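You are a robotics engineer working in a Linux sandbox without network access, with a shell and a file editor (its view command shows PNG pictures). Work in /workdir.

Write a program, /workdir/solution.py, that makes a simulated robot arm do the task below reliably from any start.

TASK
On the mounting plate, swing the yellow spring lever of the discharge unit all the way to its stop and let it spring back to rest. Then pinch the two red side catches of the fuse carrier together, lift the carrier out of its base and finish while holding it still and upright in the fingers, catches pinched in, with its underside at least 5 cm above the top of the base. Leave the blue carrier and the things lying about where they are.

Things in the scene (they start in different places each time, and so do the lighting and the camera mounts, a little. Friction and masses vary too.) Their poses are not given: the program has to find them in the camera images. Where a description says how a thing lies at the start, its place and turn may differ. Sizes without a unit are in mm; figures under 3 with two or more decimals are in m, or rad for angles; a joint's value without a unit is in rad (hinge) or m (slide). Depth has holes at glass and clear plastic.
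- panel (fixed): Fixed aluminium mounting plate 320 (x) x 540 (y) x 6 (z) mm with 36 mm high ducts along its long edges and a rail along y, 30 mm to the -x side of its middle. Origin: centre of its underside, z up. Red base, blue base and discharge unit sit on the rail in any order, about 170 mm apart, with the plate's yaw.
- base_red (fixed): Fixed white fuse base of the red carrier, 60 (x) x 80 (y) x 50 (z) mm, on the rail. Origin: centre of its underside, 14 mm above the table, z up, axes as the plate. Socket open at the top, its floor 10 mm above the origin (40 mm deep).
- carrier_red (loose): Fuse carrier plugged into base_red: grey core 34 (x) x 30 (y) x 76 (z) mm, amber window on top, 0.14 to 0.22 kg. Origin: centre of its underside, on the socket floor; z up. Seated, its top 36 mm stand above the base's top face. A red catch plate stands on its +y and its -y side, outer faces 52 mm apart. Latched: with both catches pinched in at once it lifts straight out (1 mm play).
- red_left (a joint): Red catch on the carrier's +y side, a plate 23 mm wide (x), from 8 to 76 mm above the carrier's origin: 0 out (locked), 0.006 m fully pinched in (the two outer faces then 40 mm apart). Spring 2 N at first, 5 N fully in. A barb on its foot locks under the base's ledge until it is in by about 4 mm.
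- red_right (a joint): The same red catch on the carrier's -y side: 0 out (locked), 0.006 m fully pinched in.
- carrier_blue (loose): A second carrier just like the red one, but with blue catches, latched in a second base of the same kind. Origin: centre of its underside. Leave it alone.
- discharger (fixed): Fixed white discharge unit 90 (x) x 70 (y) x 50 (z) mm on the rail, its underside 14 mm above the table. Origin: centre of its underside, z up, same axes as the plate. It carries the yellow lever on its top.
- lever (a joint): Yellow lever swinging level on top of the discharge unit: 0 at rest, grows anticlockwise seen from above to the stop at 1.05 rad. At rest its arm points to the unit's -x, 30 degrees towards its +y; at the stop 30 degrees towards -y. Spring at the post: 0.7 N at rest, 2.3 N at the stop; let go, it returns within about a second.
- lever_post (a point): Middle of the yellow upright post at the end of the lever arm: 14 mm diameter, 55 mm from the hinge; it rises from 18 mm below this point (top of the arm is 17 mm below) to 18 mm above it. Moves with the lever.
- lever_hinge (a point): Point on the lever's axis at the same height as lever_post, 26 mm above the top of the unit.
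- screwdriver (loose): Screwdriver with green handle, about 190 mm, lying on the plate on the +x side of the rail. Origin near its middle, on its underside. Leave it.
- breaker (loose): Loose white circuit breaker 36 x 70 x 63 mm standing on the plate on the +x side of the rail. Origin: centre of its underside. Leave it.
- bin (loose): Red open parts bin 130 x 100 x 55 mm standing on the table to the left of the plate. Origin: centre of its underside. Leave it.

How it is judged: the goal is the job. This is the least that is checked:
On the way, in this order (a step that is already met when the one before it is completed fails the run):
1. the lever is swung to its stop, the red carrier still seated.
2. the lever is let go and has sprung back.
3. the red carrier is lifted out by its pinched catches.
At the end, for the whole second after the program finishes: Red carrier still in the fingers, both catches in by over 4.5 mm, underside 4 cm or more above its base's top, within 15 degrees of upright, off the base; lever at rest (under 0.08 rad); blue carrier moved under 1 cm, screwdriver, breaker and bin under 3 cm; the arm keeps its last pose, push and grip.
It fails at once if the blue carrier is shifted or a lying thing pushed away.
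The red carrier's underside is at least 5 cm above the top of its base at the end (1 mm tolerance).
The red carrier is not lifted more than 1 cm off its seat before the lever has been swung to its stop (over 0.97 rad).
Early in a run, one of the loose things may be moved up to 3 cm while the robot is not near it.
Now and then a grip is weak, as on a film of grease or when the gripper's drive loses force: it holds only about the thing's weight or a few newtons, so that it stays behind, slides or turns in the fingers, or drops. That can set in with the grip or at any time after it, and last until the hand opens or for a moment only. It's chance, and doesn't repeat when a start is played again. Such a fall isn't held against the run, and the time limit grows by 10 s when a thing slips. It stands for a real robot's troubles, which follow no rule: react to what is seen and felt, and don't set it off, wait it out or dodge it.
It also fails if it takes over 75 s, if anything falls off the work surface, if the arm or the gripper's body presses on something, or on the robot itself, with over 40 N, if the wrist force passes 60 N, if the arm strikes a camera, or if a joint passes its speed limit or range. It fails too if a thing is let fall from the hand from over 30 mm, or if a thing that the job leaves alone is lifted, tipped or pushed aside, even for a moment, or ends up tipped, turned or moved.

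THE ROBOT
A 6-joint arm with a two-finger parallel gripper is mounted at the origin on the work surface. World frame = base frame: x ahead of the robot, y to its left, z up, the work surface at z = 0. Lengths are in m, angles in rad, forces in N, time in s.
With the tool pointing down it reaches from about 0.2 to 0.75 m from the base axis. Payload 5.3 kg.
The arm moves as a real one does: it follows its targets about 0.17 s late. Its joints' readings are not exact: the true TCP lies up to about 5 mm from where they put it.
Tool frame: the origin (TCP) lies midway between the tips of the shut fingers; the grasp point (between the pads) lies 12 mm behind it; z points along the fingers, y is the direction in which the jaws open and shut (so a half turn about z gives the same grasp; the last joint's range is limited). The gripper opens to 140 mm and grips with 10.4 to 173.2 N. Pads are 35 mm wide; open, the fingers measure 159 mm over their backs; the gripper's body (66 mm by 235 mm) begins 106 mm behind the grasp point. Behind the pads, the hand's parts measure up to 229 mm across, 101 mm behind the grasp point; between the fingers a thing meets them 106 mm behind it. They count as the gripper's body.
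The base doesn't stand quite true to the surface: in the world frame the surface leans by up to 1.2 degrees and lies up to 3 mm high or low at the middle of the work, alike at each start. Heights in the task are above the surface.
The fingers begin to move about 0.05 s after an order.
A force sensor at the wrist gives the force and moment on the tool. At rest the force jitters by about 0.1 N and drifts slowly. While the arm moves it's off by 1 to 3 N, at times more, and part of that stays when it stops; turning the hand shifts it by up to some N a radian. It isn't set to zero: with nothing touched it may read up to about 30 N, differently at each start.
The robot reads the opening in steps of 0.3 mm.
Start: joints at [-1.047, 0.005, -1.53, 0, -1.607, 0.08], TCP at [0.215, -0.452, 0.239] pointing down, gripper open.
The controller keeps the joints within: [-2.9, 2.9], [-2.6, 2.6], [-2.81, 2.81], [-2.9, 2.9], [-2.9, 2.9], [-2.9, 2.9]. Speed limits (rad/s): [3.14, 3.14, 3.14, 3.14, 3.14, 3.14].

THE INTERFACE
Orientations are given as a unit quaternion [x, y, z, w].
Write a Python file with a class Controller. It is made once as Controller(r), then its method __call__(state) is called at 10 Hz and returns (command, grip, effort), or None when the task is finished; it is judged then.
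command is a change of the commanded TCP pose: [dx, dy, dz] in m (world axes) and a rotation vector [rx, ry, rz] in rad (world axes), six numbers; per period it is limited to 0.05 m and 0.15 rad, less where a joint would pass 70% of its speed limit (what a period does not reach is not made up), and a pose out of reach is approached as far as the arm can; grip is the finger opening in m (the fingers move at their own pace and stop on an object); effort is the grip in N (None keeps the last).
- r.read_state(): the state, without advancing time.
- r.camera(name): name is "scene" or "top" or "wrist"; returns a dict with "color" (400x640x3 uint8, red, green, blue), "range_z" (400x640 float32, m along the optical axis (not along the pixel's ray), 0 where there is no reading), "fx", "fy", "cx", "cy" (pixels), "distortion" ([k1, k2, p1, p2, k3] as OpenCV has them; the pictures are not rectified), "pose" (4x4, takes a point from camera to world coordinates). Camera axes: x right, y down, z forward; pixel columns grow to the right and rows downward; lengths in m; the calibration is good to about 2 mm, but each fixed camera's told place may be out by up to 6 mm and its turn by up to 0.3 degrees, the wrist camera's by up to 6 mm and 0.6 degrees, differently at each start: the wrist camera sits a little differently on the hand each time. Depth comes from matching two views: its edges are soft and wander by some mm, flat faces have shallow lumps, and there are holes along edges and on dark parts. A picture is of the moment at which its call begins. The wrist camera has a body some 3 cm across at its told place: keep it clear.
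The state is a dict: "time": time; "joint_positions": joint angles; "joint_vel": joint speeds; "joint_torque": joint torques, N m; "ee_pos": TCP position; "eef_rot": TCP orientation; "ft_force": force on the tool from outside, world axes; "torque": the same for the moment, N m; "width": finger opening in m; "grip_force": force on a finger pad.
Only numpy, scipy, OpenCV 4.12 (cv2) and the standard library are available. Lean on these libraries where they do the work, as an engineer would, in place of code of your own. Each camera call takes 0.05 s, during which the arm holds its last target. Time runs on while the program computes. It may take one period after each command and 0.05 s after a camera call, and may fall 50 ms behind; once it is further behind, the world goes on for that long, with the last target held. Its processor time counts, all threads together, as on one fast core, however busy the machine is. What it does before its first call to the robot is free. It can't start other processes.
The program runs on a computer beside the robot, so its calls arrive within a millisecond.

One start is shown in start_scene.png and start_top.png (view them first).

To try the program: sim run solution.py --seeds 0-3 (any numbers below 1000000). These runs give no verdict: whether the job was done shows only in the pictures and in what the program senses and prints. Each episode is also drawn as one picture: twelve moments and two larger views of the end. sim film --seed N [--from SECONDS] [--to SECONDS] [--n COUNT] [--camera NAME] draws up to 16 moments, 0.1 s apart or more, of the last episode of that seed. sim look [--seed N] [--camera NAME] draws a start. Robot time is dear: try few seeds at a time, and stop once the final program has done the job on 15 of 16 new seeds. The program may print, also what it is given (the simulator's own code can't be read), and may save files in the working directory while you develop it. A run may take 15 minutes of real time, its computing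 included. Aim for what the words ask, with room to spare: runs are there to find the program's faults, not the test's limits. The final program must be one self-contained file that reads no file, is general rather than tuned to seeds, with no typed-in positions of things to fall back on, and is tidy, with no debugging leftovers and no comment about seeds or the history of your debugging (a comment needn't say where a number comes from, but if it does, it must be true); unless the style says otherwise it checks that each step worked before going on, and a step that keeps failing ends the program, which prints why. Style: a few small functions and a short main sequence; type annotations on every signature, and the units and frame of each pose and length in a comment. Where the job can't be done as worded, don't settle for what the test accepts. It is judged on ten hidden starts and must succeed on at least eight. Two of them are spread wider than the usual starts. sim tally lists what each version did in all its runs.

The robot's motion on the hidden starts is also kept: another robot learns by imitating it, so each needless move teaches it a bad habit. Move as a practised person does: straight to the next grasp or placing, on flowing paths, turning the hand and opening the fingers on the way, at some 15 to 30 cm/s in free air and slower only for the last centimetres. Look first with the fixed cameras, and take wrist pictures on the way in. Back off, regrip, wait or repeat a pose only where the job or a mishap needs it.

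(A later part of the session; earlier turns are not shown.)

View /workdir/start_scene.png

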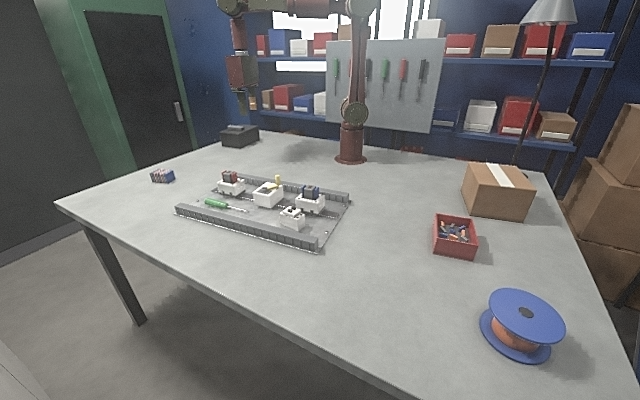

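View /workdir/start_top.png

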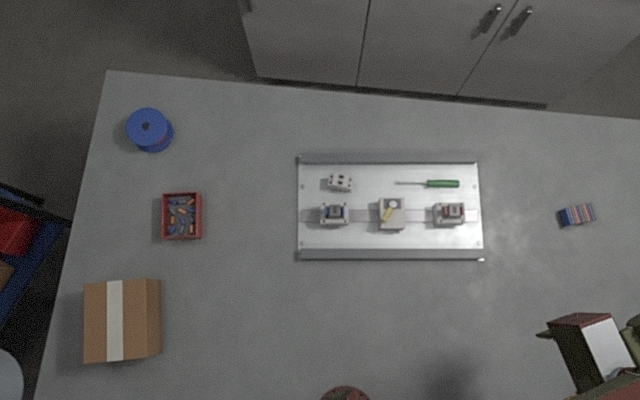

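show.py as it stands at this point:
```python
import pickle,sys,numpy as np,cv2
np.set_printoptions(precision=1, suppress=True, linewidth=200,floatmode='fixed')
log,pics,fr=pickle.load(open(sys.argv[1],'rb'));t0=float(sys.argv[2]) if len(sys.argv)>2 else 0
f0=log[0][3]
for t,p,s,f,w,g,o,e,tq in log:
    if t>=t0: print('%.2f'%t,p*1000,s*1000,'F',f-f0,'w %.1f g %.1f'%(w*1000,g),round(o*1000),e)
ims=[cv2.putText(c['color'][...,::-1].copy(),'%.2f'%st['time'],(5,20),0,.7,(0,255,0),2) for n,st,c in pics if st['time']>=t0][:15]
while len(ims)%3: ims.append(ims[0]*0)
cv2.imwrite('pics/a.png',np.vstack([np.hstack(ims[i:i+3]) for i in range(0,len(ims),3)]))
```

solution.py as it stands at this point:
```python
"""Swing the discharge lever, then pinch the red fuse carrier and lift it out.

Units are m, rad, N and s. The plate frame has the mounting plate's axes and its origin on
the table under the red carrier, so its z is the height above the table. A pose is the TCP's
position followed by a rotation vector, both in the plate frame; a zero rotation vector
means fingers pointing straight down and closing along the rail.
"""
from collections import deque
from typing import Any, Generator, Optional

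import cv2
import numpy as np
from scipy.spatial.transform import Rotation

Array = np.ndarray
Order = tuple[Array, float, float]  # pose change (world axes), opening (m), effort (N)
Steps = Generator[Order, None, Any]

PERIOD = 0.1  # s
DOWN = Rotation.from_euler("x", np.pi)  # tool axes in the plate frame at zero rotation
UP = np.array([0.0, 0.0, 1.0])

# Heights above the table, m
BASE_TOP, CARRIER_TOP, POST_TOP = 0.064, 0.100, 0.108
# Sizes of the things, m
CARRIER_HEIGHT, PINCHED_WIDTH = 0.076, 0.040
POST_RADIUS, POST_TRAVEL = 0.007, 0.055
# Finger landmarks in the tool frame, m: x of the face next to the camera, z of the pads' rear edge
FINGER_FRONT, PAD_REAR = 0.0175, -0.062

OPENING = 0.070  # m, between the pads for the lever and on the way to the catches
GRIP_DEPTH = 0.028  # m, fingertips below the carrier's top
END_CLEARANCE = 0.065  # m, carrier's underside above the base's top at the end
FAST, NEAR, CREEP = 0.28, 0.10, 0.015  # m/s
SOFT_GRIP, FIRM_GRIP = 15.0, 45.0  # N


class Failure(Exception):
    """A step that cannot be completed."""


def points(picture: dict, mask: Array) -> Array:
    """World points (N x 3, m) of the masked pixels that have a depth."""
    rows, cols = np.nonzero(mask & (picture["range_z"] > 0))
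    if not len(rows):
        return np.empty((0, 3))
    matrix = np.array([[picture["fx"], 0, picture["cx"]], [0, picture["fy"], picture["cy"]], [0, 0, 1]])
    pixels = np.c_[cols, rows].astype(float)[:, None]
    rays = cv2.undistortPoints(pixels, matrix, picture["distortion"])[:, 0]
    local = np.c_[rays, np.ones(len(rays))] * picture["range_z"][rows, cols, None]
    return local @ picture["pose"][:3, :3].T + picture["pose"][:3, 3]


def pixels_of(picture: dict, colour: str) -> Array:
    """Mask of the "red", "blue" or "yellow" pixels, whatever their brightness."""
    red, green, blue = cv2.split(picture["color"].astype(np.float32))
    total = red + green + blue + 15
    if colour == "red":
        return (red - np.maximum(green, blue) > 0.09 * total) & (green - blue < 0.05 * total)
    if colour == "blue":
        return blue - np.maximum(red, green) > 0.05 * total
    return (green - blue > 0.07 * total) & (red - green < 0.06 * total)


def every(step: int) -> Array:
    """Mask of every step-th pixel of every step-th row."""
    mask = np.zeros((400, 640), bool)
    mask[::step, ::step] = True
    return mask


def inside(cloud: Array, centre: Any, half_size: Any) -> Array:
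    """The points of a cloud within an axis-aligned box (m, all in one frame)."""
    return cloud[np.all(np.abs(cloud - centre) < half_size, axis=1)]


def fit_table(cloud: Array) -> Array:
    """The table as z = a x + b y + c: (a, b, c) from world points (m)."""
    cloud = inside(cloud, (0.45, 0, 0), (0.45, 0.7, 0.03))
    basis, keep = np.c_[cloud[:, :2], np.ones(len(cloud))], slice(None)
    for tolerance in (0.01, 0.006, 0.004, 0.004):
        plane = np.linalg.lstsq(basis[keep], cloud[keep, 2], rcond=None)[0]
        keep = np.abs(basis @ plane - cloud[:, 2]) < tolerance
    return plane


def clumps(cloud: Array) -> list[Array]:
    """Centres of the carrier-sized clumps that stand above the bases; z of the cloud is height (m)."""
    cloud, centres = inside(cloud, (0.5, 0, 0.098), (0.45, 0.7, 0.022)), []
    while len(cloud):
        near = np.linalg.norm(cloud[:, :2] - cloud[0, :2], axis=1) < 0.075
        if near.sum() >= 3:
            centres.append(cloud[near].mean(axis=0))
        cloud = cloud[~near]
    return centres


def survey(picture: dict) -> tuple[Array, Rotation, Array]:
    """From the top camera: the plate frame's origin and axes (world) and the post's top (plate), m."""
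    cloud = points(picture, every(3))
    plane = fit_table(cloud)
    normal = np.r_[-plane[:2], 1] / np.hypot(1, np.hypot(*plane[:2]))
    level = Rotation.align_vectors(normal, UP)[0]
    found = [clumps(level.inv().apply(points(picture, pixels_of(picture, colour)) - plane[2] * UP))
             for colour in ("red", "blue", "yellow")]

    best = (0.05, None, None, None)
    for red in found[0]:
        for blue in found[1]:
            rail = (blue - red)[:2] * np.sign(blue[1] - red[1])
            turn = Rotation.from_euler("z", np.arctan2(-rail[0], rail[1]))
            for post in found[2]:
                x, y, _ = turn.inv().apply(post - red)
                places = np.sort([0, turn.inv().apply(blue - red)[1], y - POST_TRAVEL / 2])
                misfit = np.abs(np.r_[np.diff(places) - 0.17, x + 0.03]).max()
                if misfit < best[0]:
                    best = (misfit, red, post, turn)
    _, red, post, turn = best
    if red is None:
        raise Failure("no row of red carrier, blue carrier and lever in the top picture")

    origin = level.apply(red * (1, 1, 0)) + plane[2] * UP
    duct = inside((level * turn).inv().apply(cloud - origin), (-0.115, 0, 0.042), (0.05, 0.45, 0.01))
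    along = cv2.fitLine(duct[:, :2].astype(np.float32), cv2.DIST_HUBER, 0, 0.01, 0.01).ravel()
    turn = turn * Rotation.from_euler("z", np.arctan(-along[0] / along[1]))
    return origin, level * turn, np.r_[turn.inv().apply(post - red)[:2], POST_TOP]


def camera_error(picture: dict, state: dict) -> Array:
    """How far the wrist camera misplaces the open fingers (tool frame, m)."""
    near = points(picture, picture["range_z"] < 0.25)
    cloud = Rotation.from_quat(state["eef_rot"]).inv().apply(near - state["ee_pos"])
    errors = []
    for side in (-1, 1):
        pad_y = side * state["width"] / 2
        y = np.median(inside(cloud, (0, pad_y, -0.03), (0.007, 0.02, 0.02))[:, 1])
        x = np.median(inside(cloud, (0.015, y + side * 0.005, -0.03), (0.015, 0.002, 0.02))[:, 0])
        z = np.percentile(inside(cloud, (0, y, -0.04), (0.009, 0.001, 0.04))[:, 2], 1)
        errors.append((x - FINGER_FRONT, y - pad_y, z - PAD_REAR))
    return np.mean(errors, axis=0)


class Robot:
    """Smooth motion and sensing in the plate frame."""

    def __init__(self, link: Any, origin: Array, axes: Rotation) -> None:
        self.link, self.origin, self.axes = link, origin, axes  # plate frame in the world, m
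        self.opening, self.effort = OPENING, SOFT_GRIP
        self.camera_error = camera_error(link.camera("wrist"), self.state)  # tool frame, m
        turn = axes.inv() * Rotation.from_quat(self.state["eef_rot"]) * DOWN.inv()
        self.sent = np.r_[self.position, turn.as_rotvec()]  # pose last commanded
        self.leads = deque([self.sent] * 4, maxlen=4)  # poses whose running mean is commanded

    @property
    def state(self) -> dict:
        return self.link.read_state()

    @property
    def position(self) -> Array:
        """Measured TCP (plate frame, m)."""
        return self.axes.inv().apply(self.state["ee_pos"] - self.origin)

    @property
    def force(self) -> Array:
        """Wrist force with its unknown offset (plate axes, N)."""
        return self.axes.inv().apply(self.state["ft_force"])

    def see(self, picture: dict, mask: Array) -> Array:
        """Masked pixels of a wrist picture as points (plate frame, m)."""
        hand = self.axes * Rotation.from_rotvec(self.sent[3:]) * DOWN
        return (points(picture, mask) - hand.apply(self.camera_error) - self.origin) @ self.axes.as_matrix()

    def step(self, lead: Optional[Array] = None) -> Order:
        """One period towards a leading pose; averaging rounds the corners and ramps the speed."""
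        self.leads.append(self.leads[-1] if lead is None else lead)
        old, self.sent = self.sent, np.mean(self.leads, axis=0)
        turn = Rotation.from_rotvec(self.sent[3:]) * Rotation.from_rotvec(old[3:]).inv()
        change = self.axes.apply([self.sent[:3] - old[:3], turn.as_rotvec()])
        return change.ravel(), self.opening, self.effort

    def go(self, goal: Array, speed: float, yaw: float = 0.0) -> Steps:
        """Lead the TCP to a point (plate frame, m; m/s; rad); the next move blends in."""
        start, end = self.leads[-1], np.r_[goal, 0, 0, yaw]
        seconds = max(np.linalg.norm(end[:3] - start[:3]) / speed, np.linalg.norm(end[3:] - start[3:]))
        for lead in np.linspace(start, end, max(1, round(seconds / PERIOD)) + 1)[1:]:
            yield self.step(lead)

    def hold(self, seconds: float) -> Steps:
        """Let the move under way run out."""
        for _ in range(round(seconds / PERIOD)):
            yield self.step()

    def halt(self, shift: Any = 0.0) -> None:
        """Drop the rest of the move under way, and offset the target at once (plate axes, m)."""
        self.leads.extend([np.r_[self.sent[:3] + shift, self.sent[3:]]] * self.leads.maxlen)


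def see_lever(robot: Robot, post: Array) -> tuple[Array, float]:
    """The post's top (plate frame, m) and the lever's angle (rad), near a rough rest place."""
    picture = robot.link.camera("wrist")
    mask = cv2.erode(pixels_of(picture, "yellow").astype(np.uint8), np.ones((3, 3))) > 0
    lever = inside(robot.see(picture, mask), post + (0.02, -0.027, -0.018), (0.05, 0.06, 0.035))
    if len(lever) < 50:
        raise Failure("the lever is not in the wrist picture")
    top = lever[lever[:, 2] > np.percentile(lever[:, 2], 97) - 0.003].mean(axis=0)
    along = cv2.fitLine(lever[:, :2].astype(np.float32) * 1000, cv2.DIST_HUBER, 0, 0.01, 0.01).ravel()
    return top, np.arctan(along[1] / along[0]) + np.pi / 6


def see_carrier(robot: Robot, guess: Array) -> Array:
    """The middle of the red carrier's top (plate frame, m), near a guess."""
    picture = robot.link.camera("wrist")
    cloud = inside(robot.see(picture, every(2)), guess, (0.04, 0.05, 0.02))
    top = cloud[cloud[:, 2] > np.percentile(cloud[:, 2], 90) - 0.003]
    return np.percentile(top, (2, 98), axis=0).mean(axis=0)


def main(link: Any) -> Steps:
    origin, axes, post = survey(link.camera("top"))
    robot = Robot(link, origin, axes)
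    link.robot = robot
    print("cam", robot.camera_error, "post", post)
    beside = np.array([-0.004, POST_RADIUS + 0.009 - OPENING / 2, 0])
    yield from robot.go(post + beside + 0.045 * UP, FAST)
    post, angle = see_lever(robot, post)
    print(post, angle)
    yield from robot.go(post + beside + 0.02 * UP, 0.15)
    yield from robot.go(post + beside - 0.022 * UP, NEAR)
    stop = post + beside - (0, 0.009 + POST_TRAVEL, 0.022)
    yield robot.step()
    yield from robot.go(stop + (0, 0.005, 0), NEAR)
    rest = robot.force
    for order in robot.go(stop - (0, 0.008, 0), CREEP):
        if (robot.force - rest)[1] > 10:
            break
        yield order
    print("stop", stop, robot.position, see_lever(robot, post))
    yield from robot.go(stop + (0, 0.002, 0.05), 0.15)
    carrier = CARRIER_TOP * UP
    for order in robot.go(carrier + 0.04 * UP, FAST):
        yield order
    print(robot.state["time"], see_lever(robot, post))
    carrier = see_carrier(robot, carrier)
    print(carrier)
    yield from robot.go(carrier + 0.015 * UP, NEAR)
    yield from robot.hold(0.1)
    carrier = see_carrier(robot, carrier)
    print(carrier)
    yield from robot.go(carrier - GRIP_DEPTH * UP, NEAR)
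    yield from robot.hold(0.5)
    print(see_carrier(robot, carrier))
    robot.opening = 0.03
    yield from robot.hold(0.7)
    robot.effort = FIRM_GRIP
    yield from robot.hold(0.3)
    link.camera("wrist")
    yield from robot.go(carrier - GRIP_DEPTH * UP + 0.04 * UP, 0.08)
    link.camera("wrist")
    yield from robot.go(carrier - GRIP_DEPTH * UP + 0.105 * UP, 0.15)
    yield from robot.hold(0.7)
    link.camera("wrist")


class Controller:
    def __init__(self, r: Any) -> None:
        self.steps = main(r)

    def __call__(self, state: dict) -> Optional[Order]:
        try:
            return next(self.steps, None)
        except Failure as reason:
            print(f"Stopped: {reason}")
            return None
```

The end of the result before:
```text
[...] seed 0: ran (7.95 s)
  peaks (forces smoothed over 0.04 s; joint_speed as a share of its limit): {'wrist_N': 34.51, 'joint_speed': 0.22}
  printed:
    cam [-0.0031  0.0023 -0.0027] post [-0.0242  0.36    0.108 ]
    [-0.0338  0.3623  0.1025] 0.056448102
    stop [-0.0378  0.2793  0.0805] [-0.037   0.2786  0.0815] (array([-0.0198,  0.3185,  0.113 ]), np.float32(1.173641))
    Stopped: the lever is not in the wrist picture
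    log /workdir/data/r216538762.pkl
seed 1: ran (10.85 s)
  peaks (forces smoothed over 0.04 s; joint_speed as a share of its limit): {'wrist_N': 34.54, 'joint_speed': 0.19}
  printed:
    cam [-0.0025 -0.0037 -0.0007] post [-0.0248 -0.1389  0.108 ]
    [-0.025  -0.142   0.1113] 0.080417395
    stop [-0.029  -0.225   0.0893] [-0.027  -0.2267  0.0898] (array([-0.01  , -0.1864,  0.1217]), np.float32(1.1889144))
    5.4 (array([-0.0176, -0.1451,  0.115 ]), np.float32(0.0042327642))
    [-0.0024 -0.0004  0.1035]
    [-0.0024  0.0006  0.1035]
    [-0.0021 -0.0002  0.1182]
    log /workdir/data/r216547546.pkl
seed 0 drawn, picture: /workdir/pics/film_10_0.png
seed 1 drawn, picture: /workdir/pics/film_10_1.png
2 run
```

```bash
cd /workdir; python3 show.py data/r216538762.pkl 3.0 | head -32; python3 show.py data/r216547546.pkl 1.5
```

View /workdir/pics/a.png

View /workdir/pics/film_10_1.png

```text
3.00 [-48.9 253.0 164.2] [-37.9 300.7 156.7] F [-3.2 -3.0  0.6] w 70.0 g 0.0 70 15.0
3.15 [-38.8 288.8 160.8] [-34.3 321.2 151.0] F [-2.4 -0.9  0.1] w 70.0 g 0.0 70 15.0
3.25 [-35.1 307.0 157.1] [-33.4 335.2 142.2] F [-2.1 -0.9  1.3] w 70.0 g 0.0 70 15.0
3.35 [-34.8 321.2 150.4] [-34.2 342.5 131.3] F [-2.5 -1.1  1.2] w 70.0 g 0.0 70 15.0
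3.45 [-35.2 332.2 140.2] [-36.6 343.1 118.5] F [-3.5 -0.9  0.2] w 70.0 g 0.0 70 15.0
3.55 [-33.8 340.8 130.9] [-37.8 343.3 106.8] F [-2.0 -0.6  0.9] w 70.0 g 0.0 70 15.0
3.65 [-34.8 343.2 118.6] [-37.8 343.3  96.3] F [-3.5 -1.3 -0.3] w 70.0 g 0.0 70 15.0
3.75 [-36.1 343.4 106.0] [-37.8 343.3  88.4] F [-3.2 -1.4 -0.6] w 70.0 g 0.0 70 15.0
3.85 [-36.9 343.0  95.6] [-37.8 340.9  83.2] F [-2.5 -1.6 -0.3] w 70.0 g 0.0 70 15.0
3.95 [-37.9 342.1  88.1] [-37.8 336.0  80.5] F [-3.0 -1.2  0.2] w 70.0 g 0.0 70 15.0
4.05 [-39.5 339.7  81.5] [-37.8 328.6  80.5] F [-3.3 -0.6  0.4] w 70.0 g 0.0 70 15.0
4.15 [-40.5 333.3  76.7] [-37.8 318.8  80.5] F [-5.7  2.2  0.3] w 70.0 g 1.8 70 15.0
4.25 [-40.7 325.8  76.6] [-37.8 308.9  80.5] F [-6.0  2.1  0.0] w 70.0 g 1.8 70 15.0
4.35 [-40.2 316.3  77.4] [-37.8 299.1  80.5] F [-5.6  1.3 -1.3] w 70.0 g 1.5 70 15.0
4.45 [-39.5 306.3  78.6] [-37.8 291.4  80.5] F [-4.9  1.4 -1.7] w 70.0 g 1.3 70 15.0
4.55 [-38.8 297.5  79.6] [-37.8 285.7  80.5] F [-3.6  1.3 -2.4] w 70.0 g 1.3 70 15.0
4.65 [-38.2 290.6  80.3] [-37.8 282.2  80.5] F [-1.7  0.9 -2.7] w 70.0 g 1.4 70 15.0
4.75 [-37.7 285.9  80.9] [-37.8 280.7  80.5] F [-0.5  0.9 -1.7] w 70.0 g 1.7 70 15.0
4.85 [-37.5 283.2  81.3] [-37.8 279.3  80.5] F [ 0.5  1.8 -1.8] w 70.0 g 1.9 70 15.0
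4.95 [-37.5 281.5  81.4] [-37.8 277.8  80.5] F [ 1.0  2.8 -1.4] w 70.0 g 2.1 70 15.0
5.05 [-37.4 280.1  81.5] [-37.8 276.4  80.5] F [ 1.2  3.0 -1.3] w 70.0 g 2.3 70 15.0
5.15 [-37.2 279.0  81.6] [-37.8 275.0  80.5] F [ 1.0  6.7 -2.9] w 70.0 g 4.2 70 15.0
5.25 [-37.0 278.6  81.5] [-37.8 273.5  80.5] F [ 1.2 11.7 -4.5] w 70.2 g 6.9 70 15.0
5.40 [-36.7 278.2  81.7] [-37.8 273.3  84.7] F [  2.9  18.0 -11.4] w 70.2 g 9.7 70 15.0
5.50 [-36.7 278.1  81.9] [-37.8 274.2  93.0] F [  5.3  19.4 -21.4] w 70.2 g 10.5 70 15.0
5.60 [-37.1 277.9  83.9] [-37.8 276.3 105.5] F [  3.0  21.4 -23.2] w 70.2 g 11.5 70 15.0
5.70 [-37.7 277.6  91.8] [-36.9 271.8 118.3] F [  1.2  22.3 -23.9] w 70.2 g 12.0 70 15.0
5.80 [-38.2 275.3 103.2] [-35.0 259.4 127.1] F [-0.4 -0.1 -0.7] w 70.2 g 0.0 70 15.0
5.90 [-37.3 264.8 115.8] [-32.1 239.1 132.0] F [-3.0 -1.0  1.5] w 70.0 g 0.0 70 15.0
6.00 [-32.5 249.8 126.9] [-28.4 211.0 132.9] F [-1.8  1.6  2.4] w 70.0 g 0.0 70 15.0
6.10 [-26.6 228.0 133.9] [-24.6 182.9 133.9] F [-2.6  0.0  1.6] w 70.0 g 0.0 70 15.0
6.20 [-22.5 201.4 136.2] [-20.8 154.7 134.8] F [-3.2 -1.4  0.7] w 70.0 g 0.0 70 15.0
1.50 [-251.0 -290.0  191.9] [-209.2 -267.2  183.3] F [ 3.0  2.0 -0.3] w 70.0 g 0.0 70 15.0
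1.60 [-227.2 -275.7  188.0] [-185.1 -252.7  179.3] F [ 2.8  3.9 -1.1] w 70.0 g 0.0 70 15.0
1.70 [-203.3 -261.3  184.1] [-161.1 -238.1  175.2] F [ 2.4  2.1 -0.3] w 70.0 g 0.0 70 15.0
1.80 [-179.3 -246.9  180.3] [-137.0 -223.5  171.2] F [2.7 3.7 1.2] w 70.0 g 0.0 70 15.0
1.90 [-155.3 -232.5  176.4] [-113.0 -208.9  167.2] F [3.8 3.3 1.1] w 70.0 g 0.0 70 15.0
2.00 [-131.4 -218.1  172.5] [ -88.9 -194.3  163.1] F [ 3.5  3.3 -0.5] w 70.0 g 0.0 70 15.0
2.10 [-107.3 -203.7  168.8] [ -64.9 -179.8  159.1] F [ 3.5  3.6 -0.0] w 70.0 g 0.0 70 15.0
2.25 [ -76.7 -185.0  163.1] [ -46.9 -169.6  150.6] F [4.7 4.1 0.1] w 70.0 g 0.0 70 15.0
2.35 [ -60.7 -175.7  157.7] [ -34.9 -163.1  140.5] F [4.1 4.4 1.2] w 70.0 g 0.0 70 15.0
2.45 [ -46.4 -168.1  149.2] [ -29.0 -160.2  128.8] F [4.2 3.9 0.9] w 70.0 g 0.0 70 15.0
2.55 [ -36.3 -163.3  137.8] [ -29.0 -161.0  115.5] F [ 4.3  5.1 -0.7] w 70.0 g 0.0 70 15.0
2.65 [ -28.9 -162.4  127.7] [ -29.0 -161.0  105.0] F [5.1 4.3 1.6] w 70.0 g 0.0 70 15.0
2.75 [ -27.0 -162.2  116.2] [ -29.0 -161.0   97.1] F [3.7 3.8 0.6] w 70.0 g 0.0 70 15.0
2.85 [ -27.6 -161.9  105.4] [ -29.0 -163.5   91.9] F [ 3.7  4.0 -0.4] w 70.0 g 0.0 70 15.0
2.95 [ -27.8 -161.8   97.6] [ -29.0 -168.4   89.3] F [ 2.7  4.1 -0.6] w 70.0 g 0.0 70 15.0
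3.05 [ -27.6 -163.8   92.9] [ -29.0 -175.8   89.3] F [ 3.5  4.6 -0.7] w 70.0 g 0.0 70 15.0
3.15 [ -29.4 -169.3   89.4] [ -29.0 -185.6   89.3] F [4.1 4.8 0.7] w 70.0 g 0.0 70 15.0
3.25 [ -31.3 -177.2   86.6] [ -29.0 -195.4   89.3] F [-0.7  9.4  0.2] w 70.0 g 2.2 70 15.0
3.35 [ -30.7 -187.0   86.2] [ -29.0 -205.3   89.3] F [-0.8  7.1 -0.0] w 70.0 g 1.7 70 15.0
3.45 [ -29.4 -197.2   86.3] [ -29.0 -213.0   89.3] F [ 0.4  7.1 -0.2] w 70.0 g 1.4 70 15.0
3.55 [ -28.2 -206.6   87.3] [ -29.0 -218.6   89.3] F [ 3.0  6.5 -3.1] w 70.0 g 1.3 70 15.0
3.65 [ -27.7 -213.8   88.3] [ -29.0 -222.2   89.3] F [ 5.1  6.5 -3.3] w 70.0 g 1.5 70 15.0
3.75 [ -27.5 -218.7   89.1] [ -29.0 -223.6   89.3] F [ 7.1  7.1 -2.3] w 70.0 g 1.7 70 15.0
3.85 [ -27.6 -221.5   89.6] [ -29.0 -225.1   89.3] F [ 7.3  8.0 -2.2] w 70.0 g 1.9 70 15.0
3.95 [ -27.5 -223.3   89.8] [ -29.0 -226.5   89.3] F [ 7.4  8.2 -2.2] w 70.0 g 2.1 70 15.0
4.05 [ -27.3 -224.8   89.9] [ -29.0 -228.0   89.3] F [ 8.1  9.1 -1.7] w 70.0 g 2.4 70 15.0
4.15 [ -27.1 -226.2   89.9] [ -29.0 -229.4   89.3] F [ 8.9  9.3 -1.6] w 70.0 g 3.1 70 15.0
4.25 [ -27.0 -226.7   89.8] [ -29.0 -230.8   89.3] F [10.5 16.9 -1.7] w 70.2 g 6.5 70 15.0
4.40 [ -26.8 -227.1   90.0] [ -29.0 -231.1   93.4] F [12.0 21.7 -4.9] w 70.2 g 8.9 70 15.0
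4.50 [ -27.1 -227.0   90.6] [ -29.0 -230.2  101.8] F [ 13.7  21.1 -16.3] w 70.2 g 8.7 70 15.0
4.60 [ -29.0 -226.5   94.4] [ -29.0 -228.0  114.3] F [  6.6  13.4 -10.2] w 70.2 g 4.8 70 15.0
4.70 [ -30.3 -226.2  100.9] [ -28.1 -218.5  126.8] F [ 5.1  8.7 -7.3] w 70.0 g 2.7 70 15.0
4.80 [ -31.1 -224.5  111.6] [ -26.3 -202.9  135.2] F [ 2.6  2.8 -0.7] w 70.0 g 0.0 70 15.0
4.90 [ -29.1 -215.0  124.4] [ -23.6 -181.2  139.4] F [3.1 2.3 0.9] w 70.0 g 0.0 70 15.0
5.00 [ -24.3 -197.3  135.2] [ -20.0 -153.3  139.5] F [2.3 2.4 1.6] w 70.0 g 0.0 70 15.0
5.10 [ -18.5 -173.9  141.6] [ -16.3 -125.4  139.6] F [3.7 3.9 0.8] w 70.0 g 0.0 70 15.0
5.20 [ -15.0 -147.3  143.2] [-12.7 -97.6 139.7] F [3.1 4.0 0.3] w 70.0 g 0.0 70 15.0
5.30 [ -12.0 -119.6  143.7] [ -9.1 -69.7 139.8] F [2.9 3.4 0.4] w 70.0 g 0.0 70 15.0
5.40 [ -8.8 -92.0 143.8] [ -5.4 -41.8 139.9] F [ 2.8  3.5 -0.7] w 70.0 g 0.0 70 15.0
5.60 [ -4.8 -51.3 143.5] [ -3.0 -21.0 137.2] F [3.6 3.9 0.2] w 70.0 g 0.0 70 15.0
5.70 [ -4.7 -35.4 140.7] [ -1.8  -7.1 131.9] F [ 2.8  3.8 -0.2] w 70.0 g 0.0 70 15.0
5.80 [ -3.0 -18.9 136.4] [ -1.5  -0.2 126.5] F [ 3.9  5.2 -0.1] w 70.0 g 0.0 70 15.0
5.95 [ -1.8  -4.7 130.0] [ -2.1  -0.3 118.5] F [3.1 5.4 0.1] w 70.0 g 0.0 70 15.0
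6.05 [ -1.7  -2.0 124.7] [ -2.4  -0.2 110.4] F [3.7 4.0 0.7] w 70.0 g 0.0 70 15.0
6.15 [ -1.7  -1.2 118.4] [ -2.4   0.0 102.4] F [ 3.5  4.3 -0.1] w 70.0 g 0.0 70 15.0
6.25 [ -1.5  -0.8 111.5] [-2.4  0.3 91.6] F [3.5 4.6 1.5] w 70.0 g 0.0 70 15.0
6.35 [ -1.6  -0.5 101.5] [-2.4  0.5 83.6] F [ 3.0  4.0 -0.4] w 70.0 g 0.0 70 15.0
6.45 [-2.1 -0.2 91.4] [-2.4  0.6 78.2] F [ 3.8  3.9 -0.8] w 70.0 g 0.0 70 15.0
6.55 [-2.4  0.0 83.7] [-2.4  0.6 75.5] F [ 3.6  4.6 -0.3] w 70.0 g 0.0 70 15.0
6.65 [-2.5  0.2 78.9] [-2.4  0.6 75.5] F [ 3.4  3.9 -0.5] w 70.0 g 0.0 70 15.0
6.75 [-2.4  0.3 76.9] [-2.4  0.6 75.5] F [ 3.6  4.1 -0.0] w 70.0 g 0.0 70 15.0
6.90 [-2.4  0.4 76.2] [-2.4  0.6 75.5] F [3.4 4.1 0.1] w 63.6 g 0.0 30 15.0
7.00 [-2.3  0.2 76.3] [-2.4  0.6 75.5] F [ 1.1  0.7 16.6] w 39.0 g 17.0 30 15.0
7.10 [-2.2  0.3 76.3] [-2.4  0.6 75.5] F [ 4.2  3.1 11.7] w 39.0 g 15.1 30 15.0
7.20 [-2.2  0.3 76.3] [-2.4  0.6 75.5] F [ 4.2  3.0 11.9] w 39.0 g 15.1 30 15.0
7.30 [-2.2  0.3 76.3] [-2.4  0.6 75.5] F [ 4.3  3.1 11.7] w 39.0 g 15.0 30 15.0
7.40 [-2.2  0.3 76.3] [-2.4  0.6 75.5] F [ 4.5  3.1 11.8] w 39.0 g 15.0 30 15.0
7.50 [-2.2  0.3 76.3] [-2.4  0.6 75.5] F [ 4.3  3.2 11.9] w 39.0 g 15.0 30 15.0
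7.60 [-2.1  0.3 76.6] [-2.4  0.6 75.5] F [ 0.7  3.8 33.7] w 36.0 g 45.6 30 45.0
7.70 [-2.1  0.2 76.6] [-2.4  0.6 75.5] F [ 0.9  3.7 34.7] w 36.0 g 45.4 30 45.0
7.80 [-2.1  0.3 76.6] [-2.4  0.6 75.5] F [ 0.7  3.9 34.8] w 36.0 g 45.4 30 45.0
7.95 [-2.0  0.3 76.6] [-2.4  0.6 77.5] F [ 0.8  3.8 34.5] w 36.0 g 45.4 30 45.0
8.05 [-2.1  0.3 76.6] [-2.4  0.6 81.5] F [-0.2  4.0 32.5] w 36.0 g 45.4 30 45.0
8.15 [-2.0  0.3 76.8] [-2.4  0.6 87.5] F [ 0.8  2.9 12.4] w 35.8 g 45.1 30 45.0
8.25 [-3.3  0.4 78.0] [-2.4  0.6 95.5] F [ 5.6  3.6 -5.2] w 35.5 g 44.9 30 45.0
8.35 [-3.4  0.4 83.6] [ -2.4   0.6 103.5] F [ 8.0  3.8 -4.7] w 35.5 g 44.9 30 45.0
8.50 [-3.2  0.5 96.3] [ -2.4   0.6 113.6] F [ 6.5  3.5 -3.5] w 35.5 g 44.9 30 45.0
8.60 [ -3.2   0.5 105.8] [ -2.4   0.6 125.7] F [ 5.3  4.4 -3.8] w 35.5 g 44.9 30 45.0
8.70 [ -3.1   0.6 117.8] [ -2.4   0.6 139.9] F [ 4.2  3.8 -2.8] w 35.5 g 45.0 30 45.0
8.80 [ -3.1   0.7 131.5] [ -2.4   0.6 156.1] F [ 3.4  3.6 -2.6] w 35.5 g 45.0 30 45.0
8.90 [ -2.5   0.7 146.7] [ -2.4   0.6 168.3] F [ 2.9  3.7 -2.3] w 35.5 g 45.0 30 45.0
9.00 [ -2.2   0.8 160.7] [ -2.4   0.6 176.4] F [ 3.3  3.7 -1.4] w 35.5 g 45.0 30 45.0
9.10 [ -2.1   0.9 171.0] [ -2.4   0.6 180.5] F [ 3.3  3.7 -1.0] w 35.5 g 45.0 30 45.0
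9.20 [ -2.2   0.9 177.4] [ -2.4   0.6 180.5] F [ 3.7  4.1 -0.6] w 35.5 g 45.0 30 45.0
9.30 [ -2.4   0.9 179.8] [ -2.4   0.6 180.5] F [ 3.6  4.3 -1.4] w 35.5 g 45.0 30 45.0
9.40 [ -2.5   0.9 180.6] [ -2.4   0.6 180.5] F [ 3.4  4.2 -2.0] w 35.5 g 45.0 30 45.0
9.50 [ -2.6   0.9 180.8] [ -2.4   0.6 180.5] F [ 3.5  4.2 -2.0] w 35.5 g 45.0 30 45.0
```

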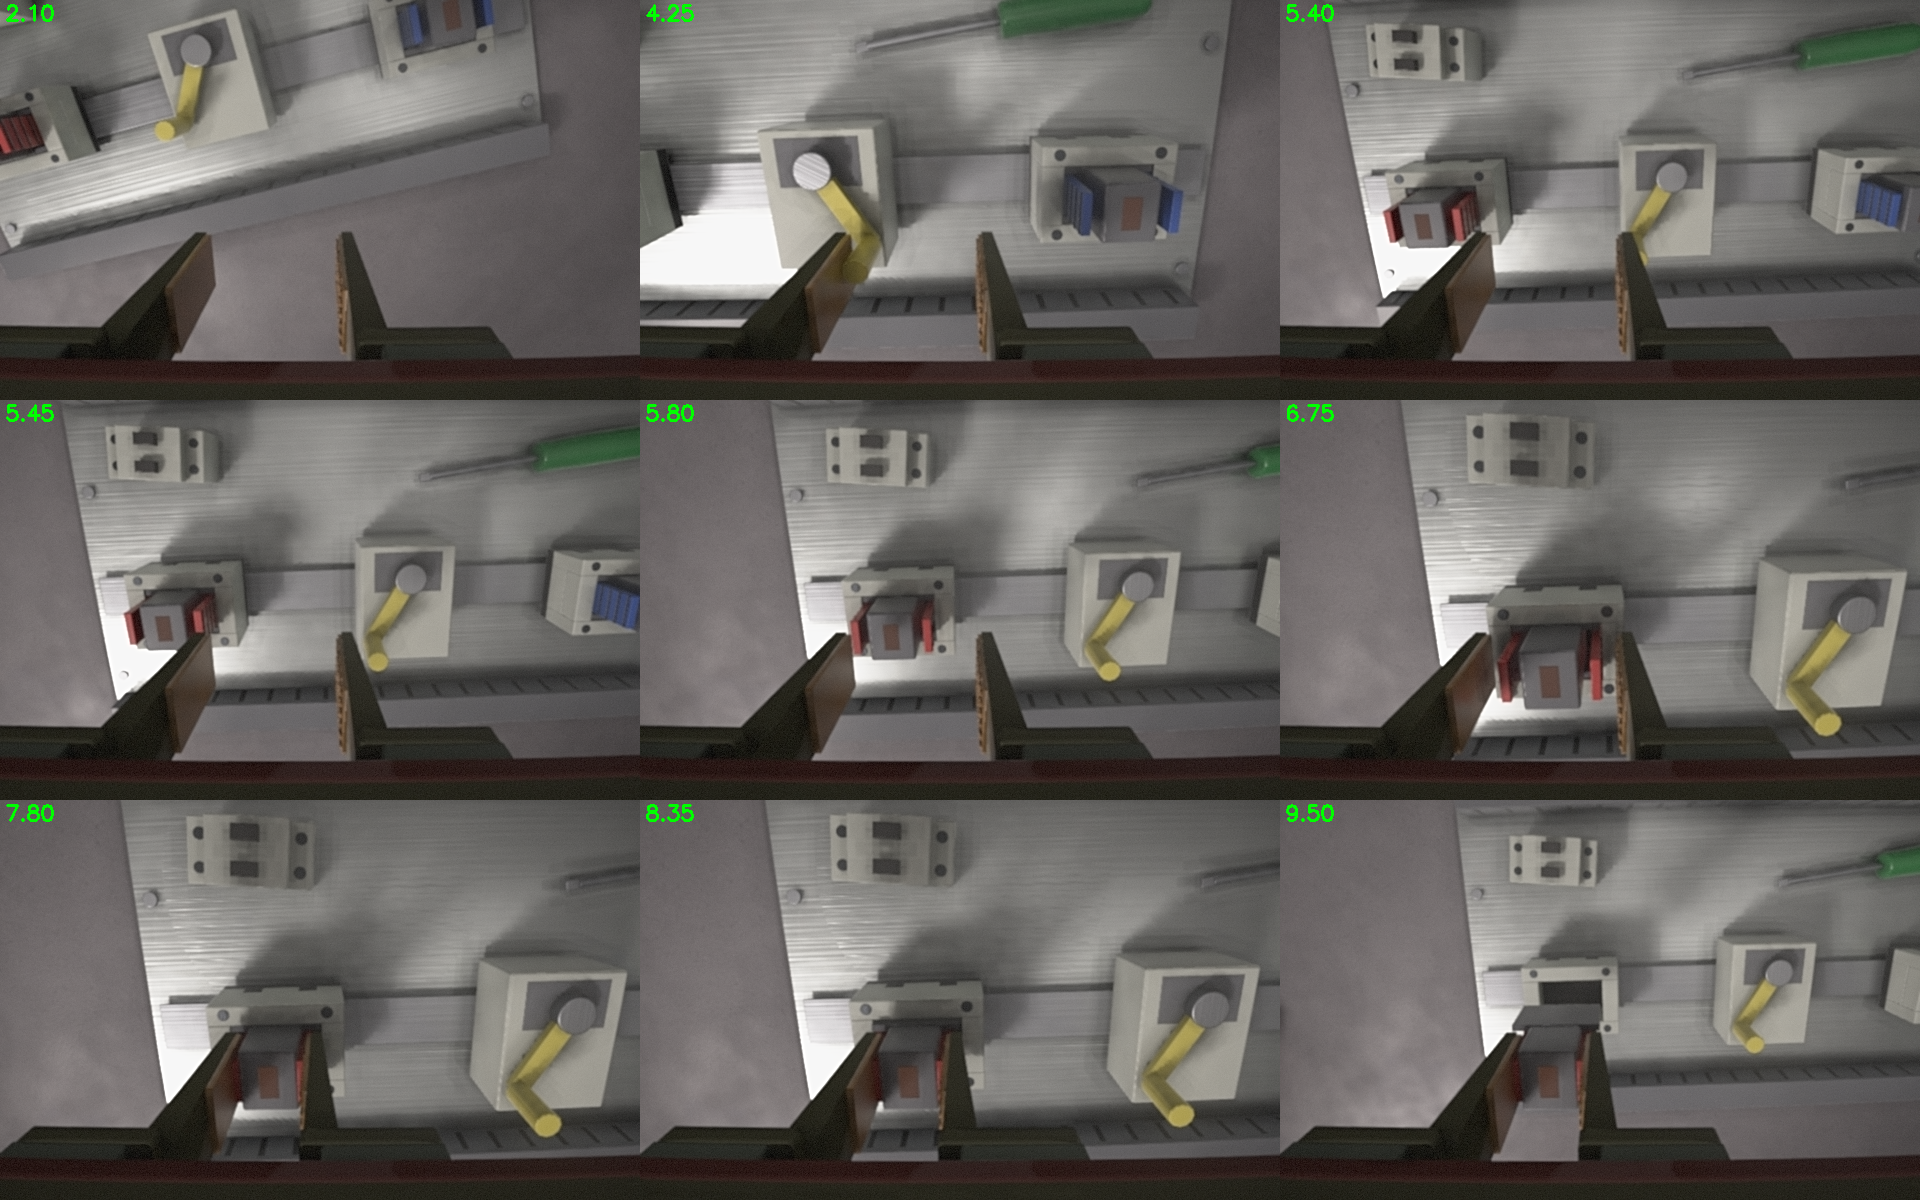

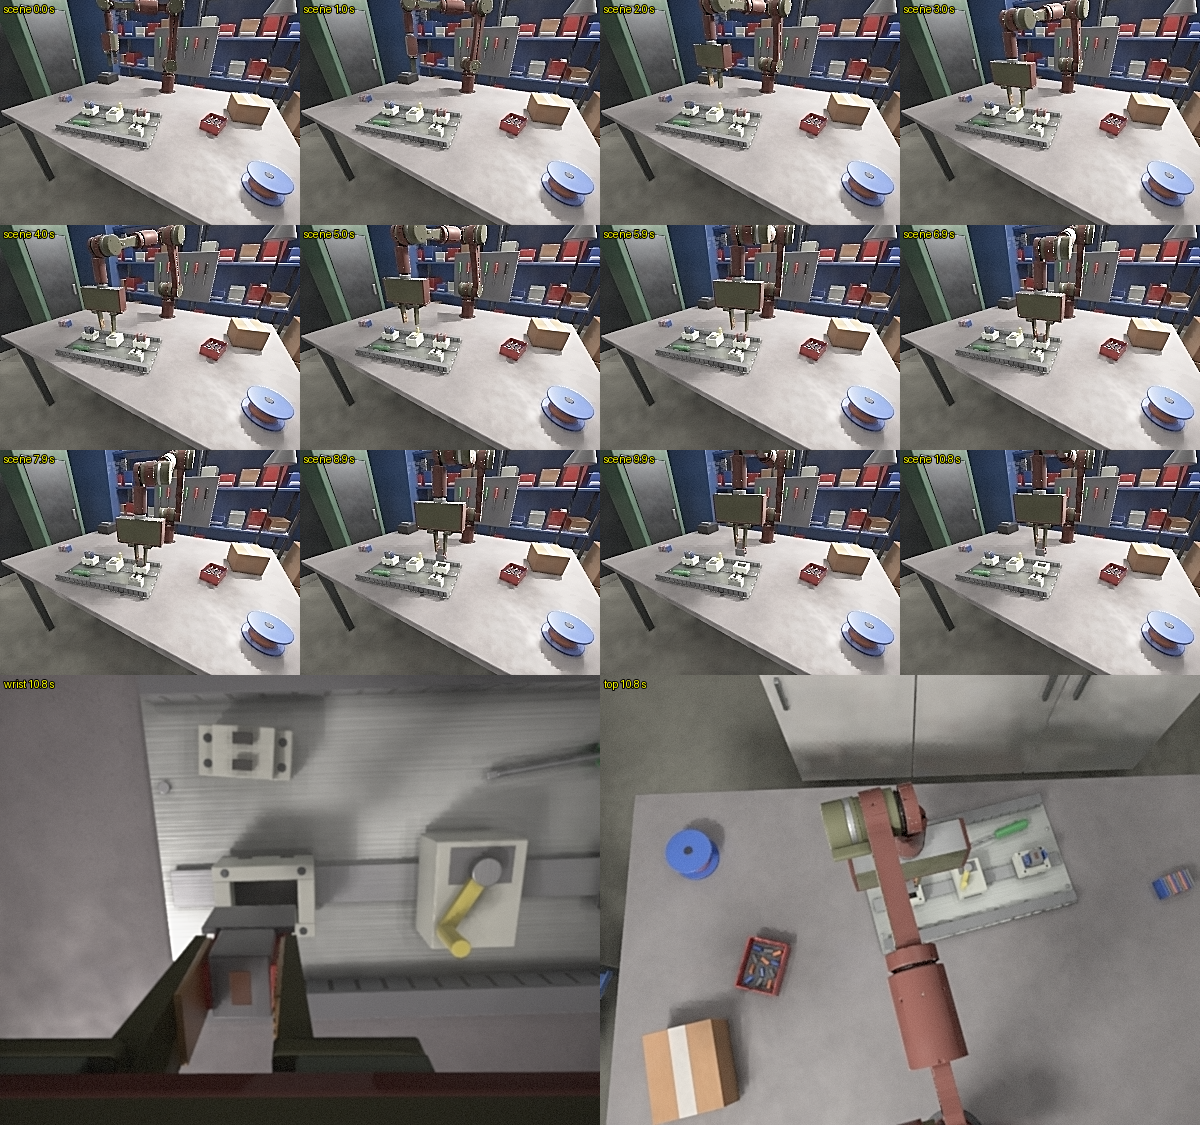

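```bash
cd /workdir; python3 - <<'E'
s=open('solution.py').read()
head=s[:s.index('def see_lever')]
tail=s[s.index('class Controller:'):]
head=head.replace('''OPENING = 0.070  #''','''OPENING = 0.080  #''')
head=head.replace('''SOFT_GRIP, FIRM_GRIP = 15.0, 45.0  # N
''','''SOFT_GRIP, FIRM_GRIP = 18.0, 35.0  # N
''')
head=head.replace('''        """Masked pixels of a wrist picture as points (plate frame, m)."""
        hand = self.axes * Rotation.from_rotvec(self.sent[3:]) * DOWN
        return (points(picture, mask) - hand.apply(self.camera_error) - self.origin) @ self.axes.as_matrix()
''','''XX''').replace('''    def see(self, picture: dict, mask: Array) -> Array:
XX''','''    def look(self, colour: Optional[str] = None) -> tuple[Array, Array]:
        """Wrist picture: points of one colour, or of any, less the fingers, and the TCP (plate frame, m)."""
        state, tcp, picture = self.state, self.position, self.link.camera("wrist")
        mask = pixels_of(picture, colour) if colour else every(2)
        hand = Rotation.from_quat(state["eef_rot"])
        cloud = hand.inv().apply(points(picture, mask) - state["ee_pos"]) - self.camera_error
        from_pad = np.abs(cloud[:, 1]) - state["width"] / 2
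        finger = (cloud[:, 2] < 0.004) & (from_pad > -0.002) & (from_pad < 0.02)
        return (self.axes.inv() * hand).apply(cloud[~finger]) + tcp, tcp
''')
body='''def see_lever(robot: Robot, post: Array) -> tuple[Array, float]:
    """The post's top (plate frame, m) and the lever's angle (rad), given its rough place at rest."""
    lever = inside(robot.look("yellow")[0], post + (0.02, -0.027, -0.018), (0.05, 0.06, 0.035))
    if len(lever) < 50:
        raise Failure("the lever is not in the wrist picture")
    top = lever[lever[:, 2] > np.percentile(lever[:, 2], 97) - 0.003].mean(axis=0)
    along = cv2.fitLine(lever[:, :2].astype(np.float32) * 1000, cv2.DIST_HUBER, 0, 0.01, 0.01).ravel()
    return top, float(np.arctan(along[1] / along[0]) + np.pi / 6)


def see_catches(robot: Robot, guess: Array) -> tuple[Array, float]:
    """The middle of the upright red carrier's top (plate frame, m) and its yaw (rad), near a guess."""
    red = inside(robot.look("red")[0], guess, (0.07, 0.08, 0.06))
    if len(red) < 50:
        raise Failure("the red carrier is not in the wrist picture")
    edges = red[red[:, 2] > np.percentile(red[:, 2], 95) - 0.004]
    side = edges[:, 1] > np.mean(np.percentile(edges[:, 1], (5, 95)))
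    left, right = np.median(edges[side], axis=0), np.median(edges[~side], axis=0)
    span = left - right
    if not 0.040 < np.linalg.norm(span) < 0.054:
        raise Failure("the red carrier is not standing upright")
    return (left + right) / 2, float(np.arctan2(-span[0], span[1]))


def see_hold(robot: Robot) -> tuple[float, float]:
    """How far the held carrier's top is above the fingertips (m), and its tilt (rad)."""
    cloud, tcp = robot.look()
    core = inside(cloud - tcp, (0, 0, 0.02), (0.013, 0.012, 0.025))
    if len(core) < 40:
        return 0.0, 0.0
    core = core[np.abs(core[:, 2] - np.median(core[:, 2])) < 0.006]
    *slope, depth = np.linalg.lstsq(np.c_[core[:, :2], np.ones(len(core))], core[:, 2], rcond=None)[0]
    return float(depth), float(np.arctan(np.hypot(*slope)))


def swing_lever(robot: Robot, post: Array) -> Steps:
    """Push the post to its stop with one pad and slip off it upwards; returns its rest place (plate, m)."""
    touching = np.array([-0.004, POST_RADIUS - OPENING / 2, -0.020])  # TCP from the post's top
    beside = touching + (0, 0.010, 0)
    yield from robot.go(post + beside + 0.065 * UP, FAST)
    post, _ = see_lever(robot, post)
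    print("post", post, _)
    stop = post + touching - (0, POST_TRAVEL, 0)
    for _ in range(3):
        yield from robot.go(post + beside + 0.04 * UP, 0.15)
        yield from robot.go(post + beside, NEAR)
        yield from robot.hold(PERIOD)
        yield from robot.go(stop + (0, 0.003, 0), NEAR)
        for order in robot.go(stop - (0, 0.012, 0), CREEP):
            if robot.state["grip_force"] > 4.0 and robot.position[1] < stop[1] + 0.008:
                break
            yield order
        felt = robot.state["grip_force"] > 4.0
        eased = np.r_[stop[0], robot.position[1] + 0.004, stop[2]]
        robot.halt(eased - robot.sent[:3])
        _, angle = see_lever(robot, post)
        print("stop", stop, robot.position, angle, felt)
        yield from robot.go(eased + 0.055 * UP, 0.15)
        if felt and angle > 0.95:
            return post
        post, _ = see_lever(robot, post)
    raise Failure("the lever does not reach its stop")


def await_rest(robot: Robot, post: Array) -> Steps:
    """Go on only once the lever is seen back at rest (post's rest place: plate frame, m)."""
    for _ in range(12):
        a = see_lever(robot, post)[1]
        print("rest", robot.state["time"], a, robot.position - post)
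        if a < 0.15:
            return
        yield robot.step()
    raise Failure("the lever does not spring back")


def pinched(robot: Robot) -> bool:
    """Whether the fingers press on two catches that are fully in."""
    state = robot.state
    return 0.032 < state["width"] < PINCHED_WIDTH + 0.001 and state["grip_force"] > 0.5 * SOFT_GRIP


def pinch(robot: Robot) -> Steps:
    """Close on the catches, giving way sideways so that both go in; returns whether they did."""
    free = robot.force
    robot.opening, robot.effort = 0.028, SOFT_GRIP
    yield from robot.hold(0.3)
    for _ in range(8):
        sideways = (robot.force - free)[1]
        if abs(sideways) > 4.0:
            robot.halt((0, np.clip(sideways * 1e-4, -0.001, 0.001), 0))
        elif pinched(robot):
            break
        yield robot.step()
    return pinched(robot)


def lift(robot: Robot, seat: float, yaw: float, free: Array) -> Steps:
    """Draw the carrier straight up, watching the grip; returns whether it ends safely held.

    seat is the height of the seated carrier's top (plate frame, m), free the unloaded wrist force (N).
    """
    start = robot.sent[:3]
    end = np.r_[start[:2], seat - GRIP_DEPTH + SOCKET_DEPTH + END_CLEARANCE]
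    moves = chain(robot.go(start + 0.02 * UP, NEAR, yaw), robot.go(end, 0.18, yaw), robot.hold(0.6))
    for count, order in enumerate(moves):
        yield order
        if count == 2:
            robot.effort = FIRM_GRIP
        if not pinched(robot) or (robot.force - free)[2] < -20.0:
            print("lost", robot.state["time"])
            return False
        if count % 2 and count > 1:
            depth, tilt = see_hold(robot)
            print("hold %.2f %.4f %.3f" % (robot.state["time"], depth, tilt))
            if depth < GRIP_DEPTH - 0.006 or tilt > 0.17:
                return False
    return True


def set_down(robot: Robot, grasp: Array, yaw: float, free: Array) -> Steps:
    """Lower a slipping carrier back towards the grasp place (plate frame, m) until it rests, and open."""
    robot.halt()
    if robot.state["width"] > 0.032:
        for order in chain(robot.go(grasp, 0.06, yaw), robot.hold(0.5)):
            yield order
            if (robot.force - free)[2] > 6.0 or robot.state["width"] < 0.032:
                robot.halt((robot.position[2] - robot.sent[2]) * UP)
                break
    robot.opening = OPENING
    yield from robot.hold(0.5)


def take_carrier(robot: Robot, guess: Array) -> Steps:
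    """Pinch and lift the red carrier, whose top is near a guess (plate frame, m); regrip after a slip."""
    yield from robot.go(guess + 0.045 * UP, FAST)
    yield from robot.go(guess + 0.015 * UP, NEAR)
    yield from robot.hold(PERIOD)
    seated, _ = see_catches(robot, guess)
    print("carrier", guess, seated, _, robot.position)
    top, yaw = seated, 0.0
    for _ in range(5):
        grasp = top - GRIP_DEPTH * UP
        if robot.sent[2] > top[2] + 0.03:
            yield from robot.go(top + 0.02 * UP, 0.15, yaw)
        yield from robot.go(grasp, NEAR, yaw)
        yield from robot.hold(0.4)
        free = robot.force
        if (yield from pinch(robot)) and (yield from lift(robot, seated[2], yaw, free)):
            return
        yield from set_down(robot, grasp, yaw, free)
        top, yaw = see_catches(robot, seated)
        print("again", robot.state["time"], top, yaw)
        if top[2] < seated[2] + 0.02 and np.linalg.norm((top - seated)[:2]) < 0.005:
            yaw = 0.0
    raise Failure("the red carrier keeps slipping or will not come out")


def main(link: Any) -> Steps:
    """The whole job."""
    origin, axes, rough_post = survey(link.camera("top"))
    robot = Robot(link, origin, axes)
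    post = yield from swing_lever(robot, rough_post)
    carrier = CARRIER_TOP * UP + post - rough_post
    way = carrier + 0.045 * UP - robot.leads[-1][:3]
    yield from robot.go(robot.leads[-1][:3] + way * min(1, 0.14 / np.linalg.norm(way)), FAST)
    yield from await_rest(robot, post)
    yield from take_carrier(robot, carrier)


'''
head=head.replace("from typing","from itertools import chain\nfrom typing").replace("CARRIER_HEIGHT, PINCHED_WIDTH = 0.076, 0.040","SOCKET_DEPTH, PINCHED_WIDTH = 0.040, 0.040")
open('solution.py','w').write(head+body+tail)
E
cat solution.py wrap.txt > dev.py && sim run dev.py --seeds 0,2,3,4
```

```text
seed 0: ran (10.95 s)
  peaks (forces smoothed over 0.04 s; joint_speed as a share of its limit): {'wrist_N': 17.04, 'joint_speed': 0.22}
  printed:
    post [-0.0339  0.3624  0.1025] 0.06011268496513367
    stop [-0.0379  0.2744  0.0825] [-0.0369  0.2736  0.0834] 1.1569632291793823 True
    rest 6.05 0.03766602277755737 [ 0.0057 -0.1477  0.0386]
    carrier [-0.0097  0.0024  0.0945] [-0.0041  0.0049  0.0937] 0.032584014448455025 [-0.0098  0.0079  0.1285]
    hold 8.55 0.0271 0.010
    hold 8.80 0.0270 0.017
    hold 9.05 0.0271 0.018
    hold 9.30 0.0270 0.025
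    hold 9.55 0.0271 0.019
    log /workdir/data/r216718641.pkl
seed 2: ran (10.15 s)
  peaks (forces smoothed over 0.04 s; joint_speed as a share of its limit): {'wrist_N': 26.03, 'joint_speed': 0.19}
  printed:
    post [-0.0354 -0.3006  0.1021] -0.02114182710647583
    stop [-0.0394 -0.3886  0.0821] [-0.0381 -0.3893  0.0825] 1.1271313428878784 True
    rest 4.45 -0.0690927505493164 [ 0.0034 -0.0175  0.0366]
    carrier [-0.0104  0.0021  0.0941] [-0.0086  0.0017  0.0936] 0.018711782852495595 [-0.0108 -0.0024  0.1288]
    hold 7.75 0.0271 0.020
    hold 8.00 0.0270 0.015
    hold 8.25 0.0271 0.018
    hold 8.50 0.0271 0.007
    hold 8.75 0.0271 0.005
    log /workdir/data/r216727850.pkl
seed 3: ran (9.95 s)
  peaks (forces smoothed over 0.04 s; joint_speed as a share of its limit): {'wrist_N': 17.31, 'joint_speed': 0.22}
  printed:
    post [-0.0292  0.2099  0.0969] 0.09766766428947449
    stop [-0.0332  0.1219  0.0769] [-0.032   0.1204  0.0776] 1.3407337665557861 True
    rest 5.25 0.11858725547790527 [ 0.0076 -0.125   0.039 ]
    carrier [-0.0077  0.0107  0.0889] [0.0019 0.009  0.0899] 0.0007782995834986656 [-0.006  0.013  0.125]
    hold 7.55 0.0273 0.012
    hold 7.80 0.0274 0.018
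    hold 8.05 0.0274 0.010
    hold 8.30 0.0272 0.018
    hold 8.55 0.0273 0.010
    log /workdir/data/r216718353.pkl
seed 4: ran (9.6 s)
  peaks (forces smoothed over 0.04 s; joint_speed as a share of its limit): {'wrist_N': 17.06, 'joint_speed': 0.19}
  printed:
    post [-0.0243  0.1968  0.1086] 0.10838988423347473
    stop [-0.0283  0.1088  0.0886] [-0.0271  0.1076  0.0892] 1.1967556476593018 True
    rest 4.85 0.21390533447265625 [ 0.0072 -0.1206  0.0396]
    rest 5.0 0.11633196473121643 [ 0.0127 -0.1469  0.041 ]
    carrier [-0.004   0.0096  0.1006] [ 0.0064 -0.0017  0.1   ] 0.04994770191476711 [-0.0026  0.0113  0.1349]
    hold 7.20 0.0270 0.009
    hold 7.45 0.0271 0.013
    hold 7.70 0.0271 0.016
    hold 7.95 0.0271 0.023
    hold 8.20 0.0271 0.016
    log /workdir/data/r216718016.pkl
seed 0 drawn, picture: /workdir/pics/film_14_0.png
seed 2 drawn, picture: /workdir/pics/film_14_2.png
seed 3 drawn, picture: /workdir/pics/film_14_3.png
seed 4 drawn, picture: /workdir/pics/film_14_4.png
4 run
```

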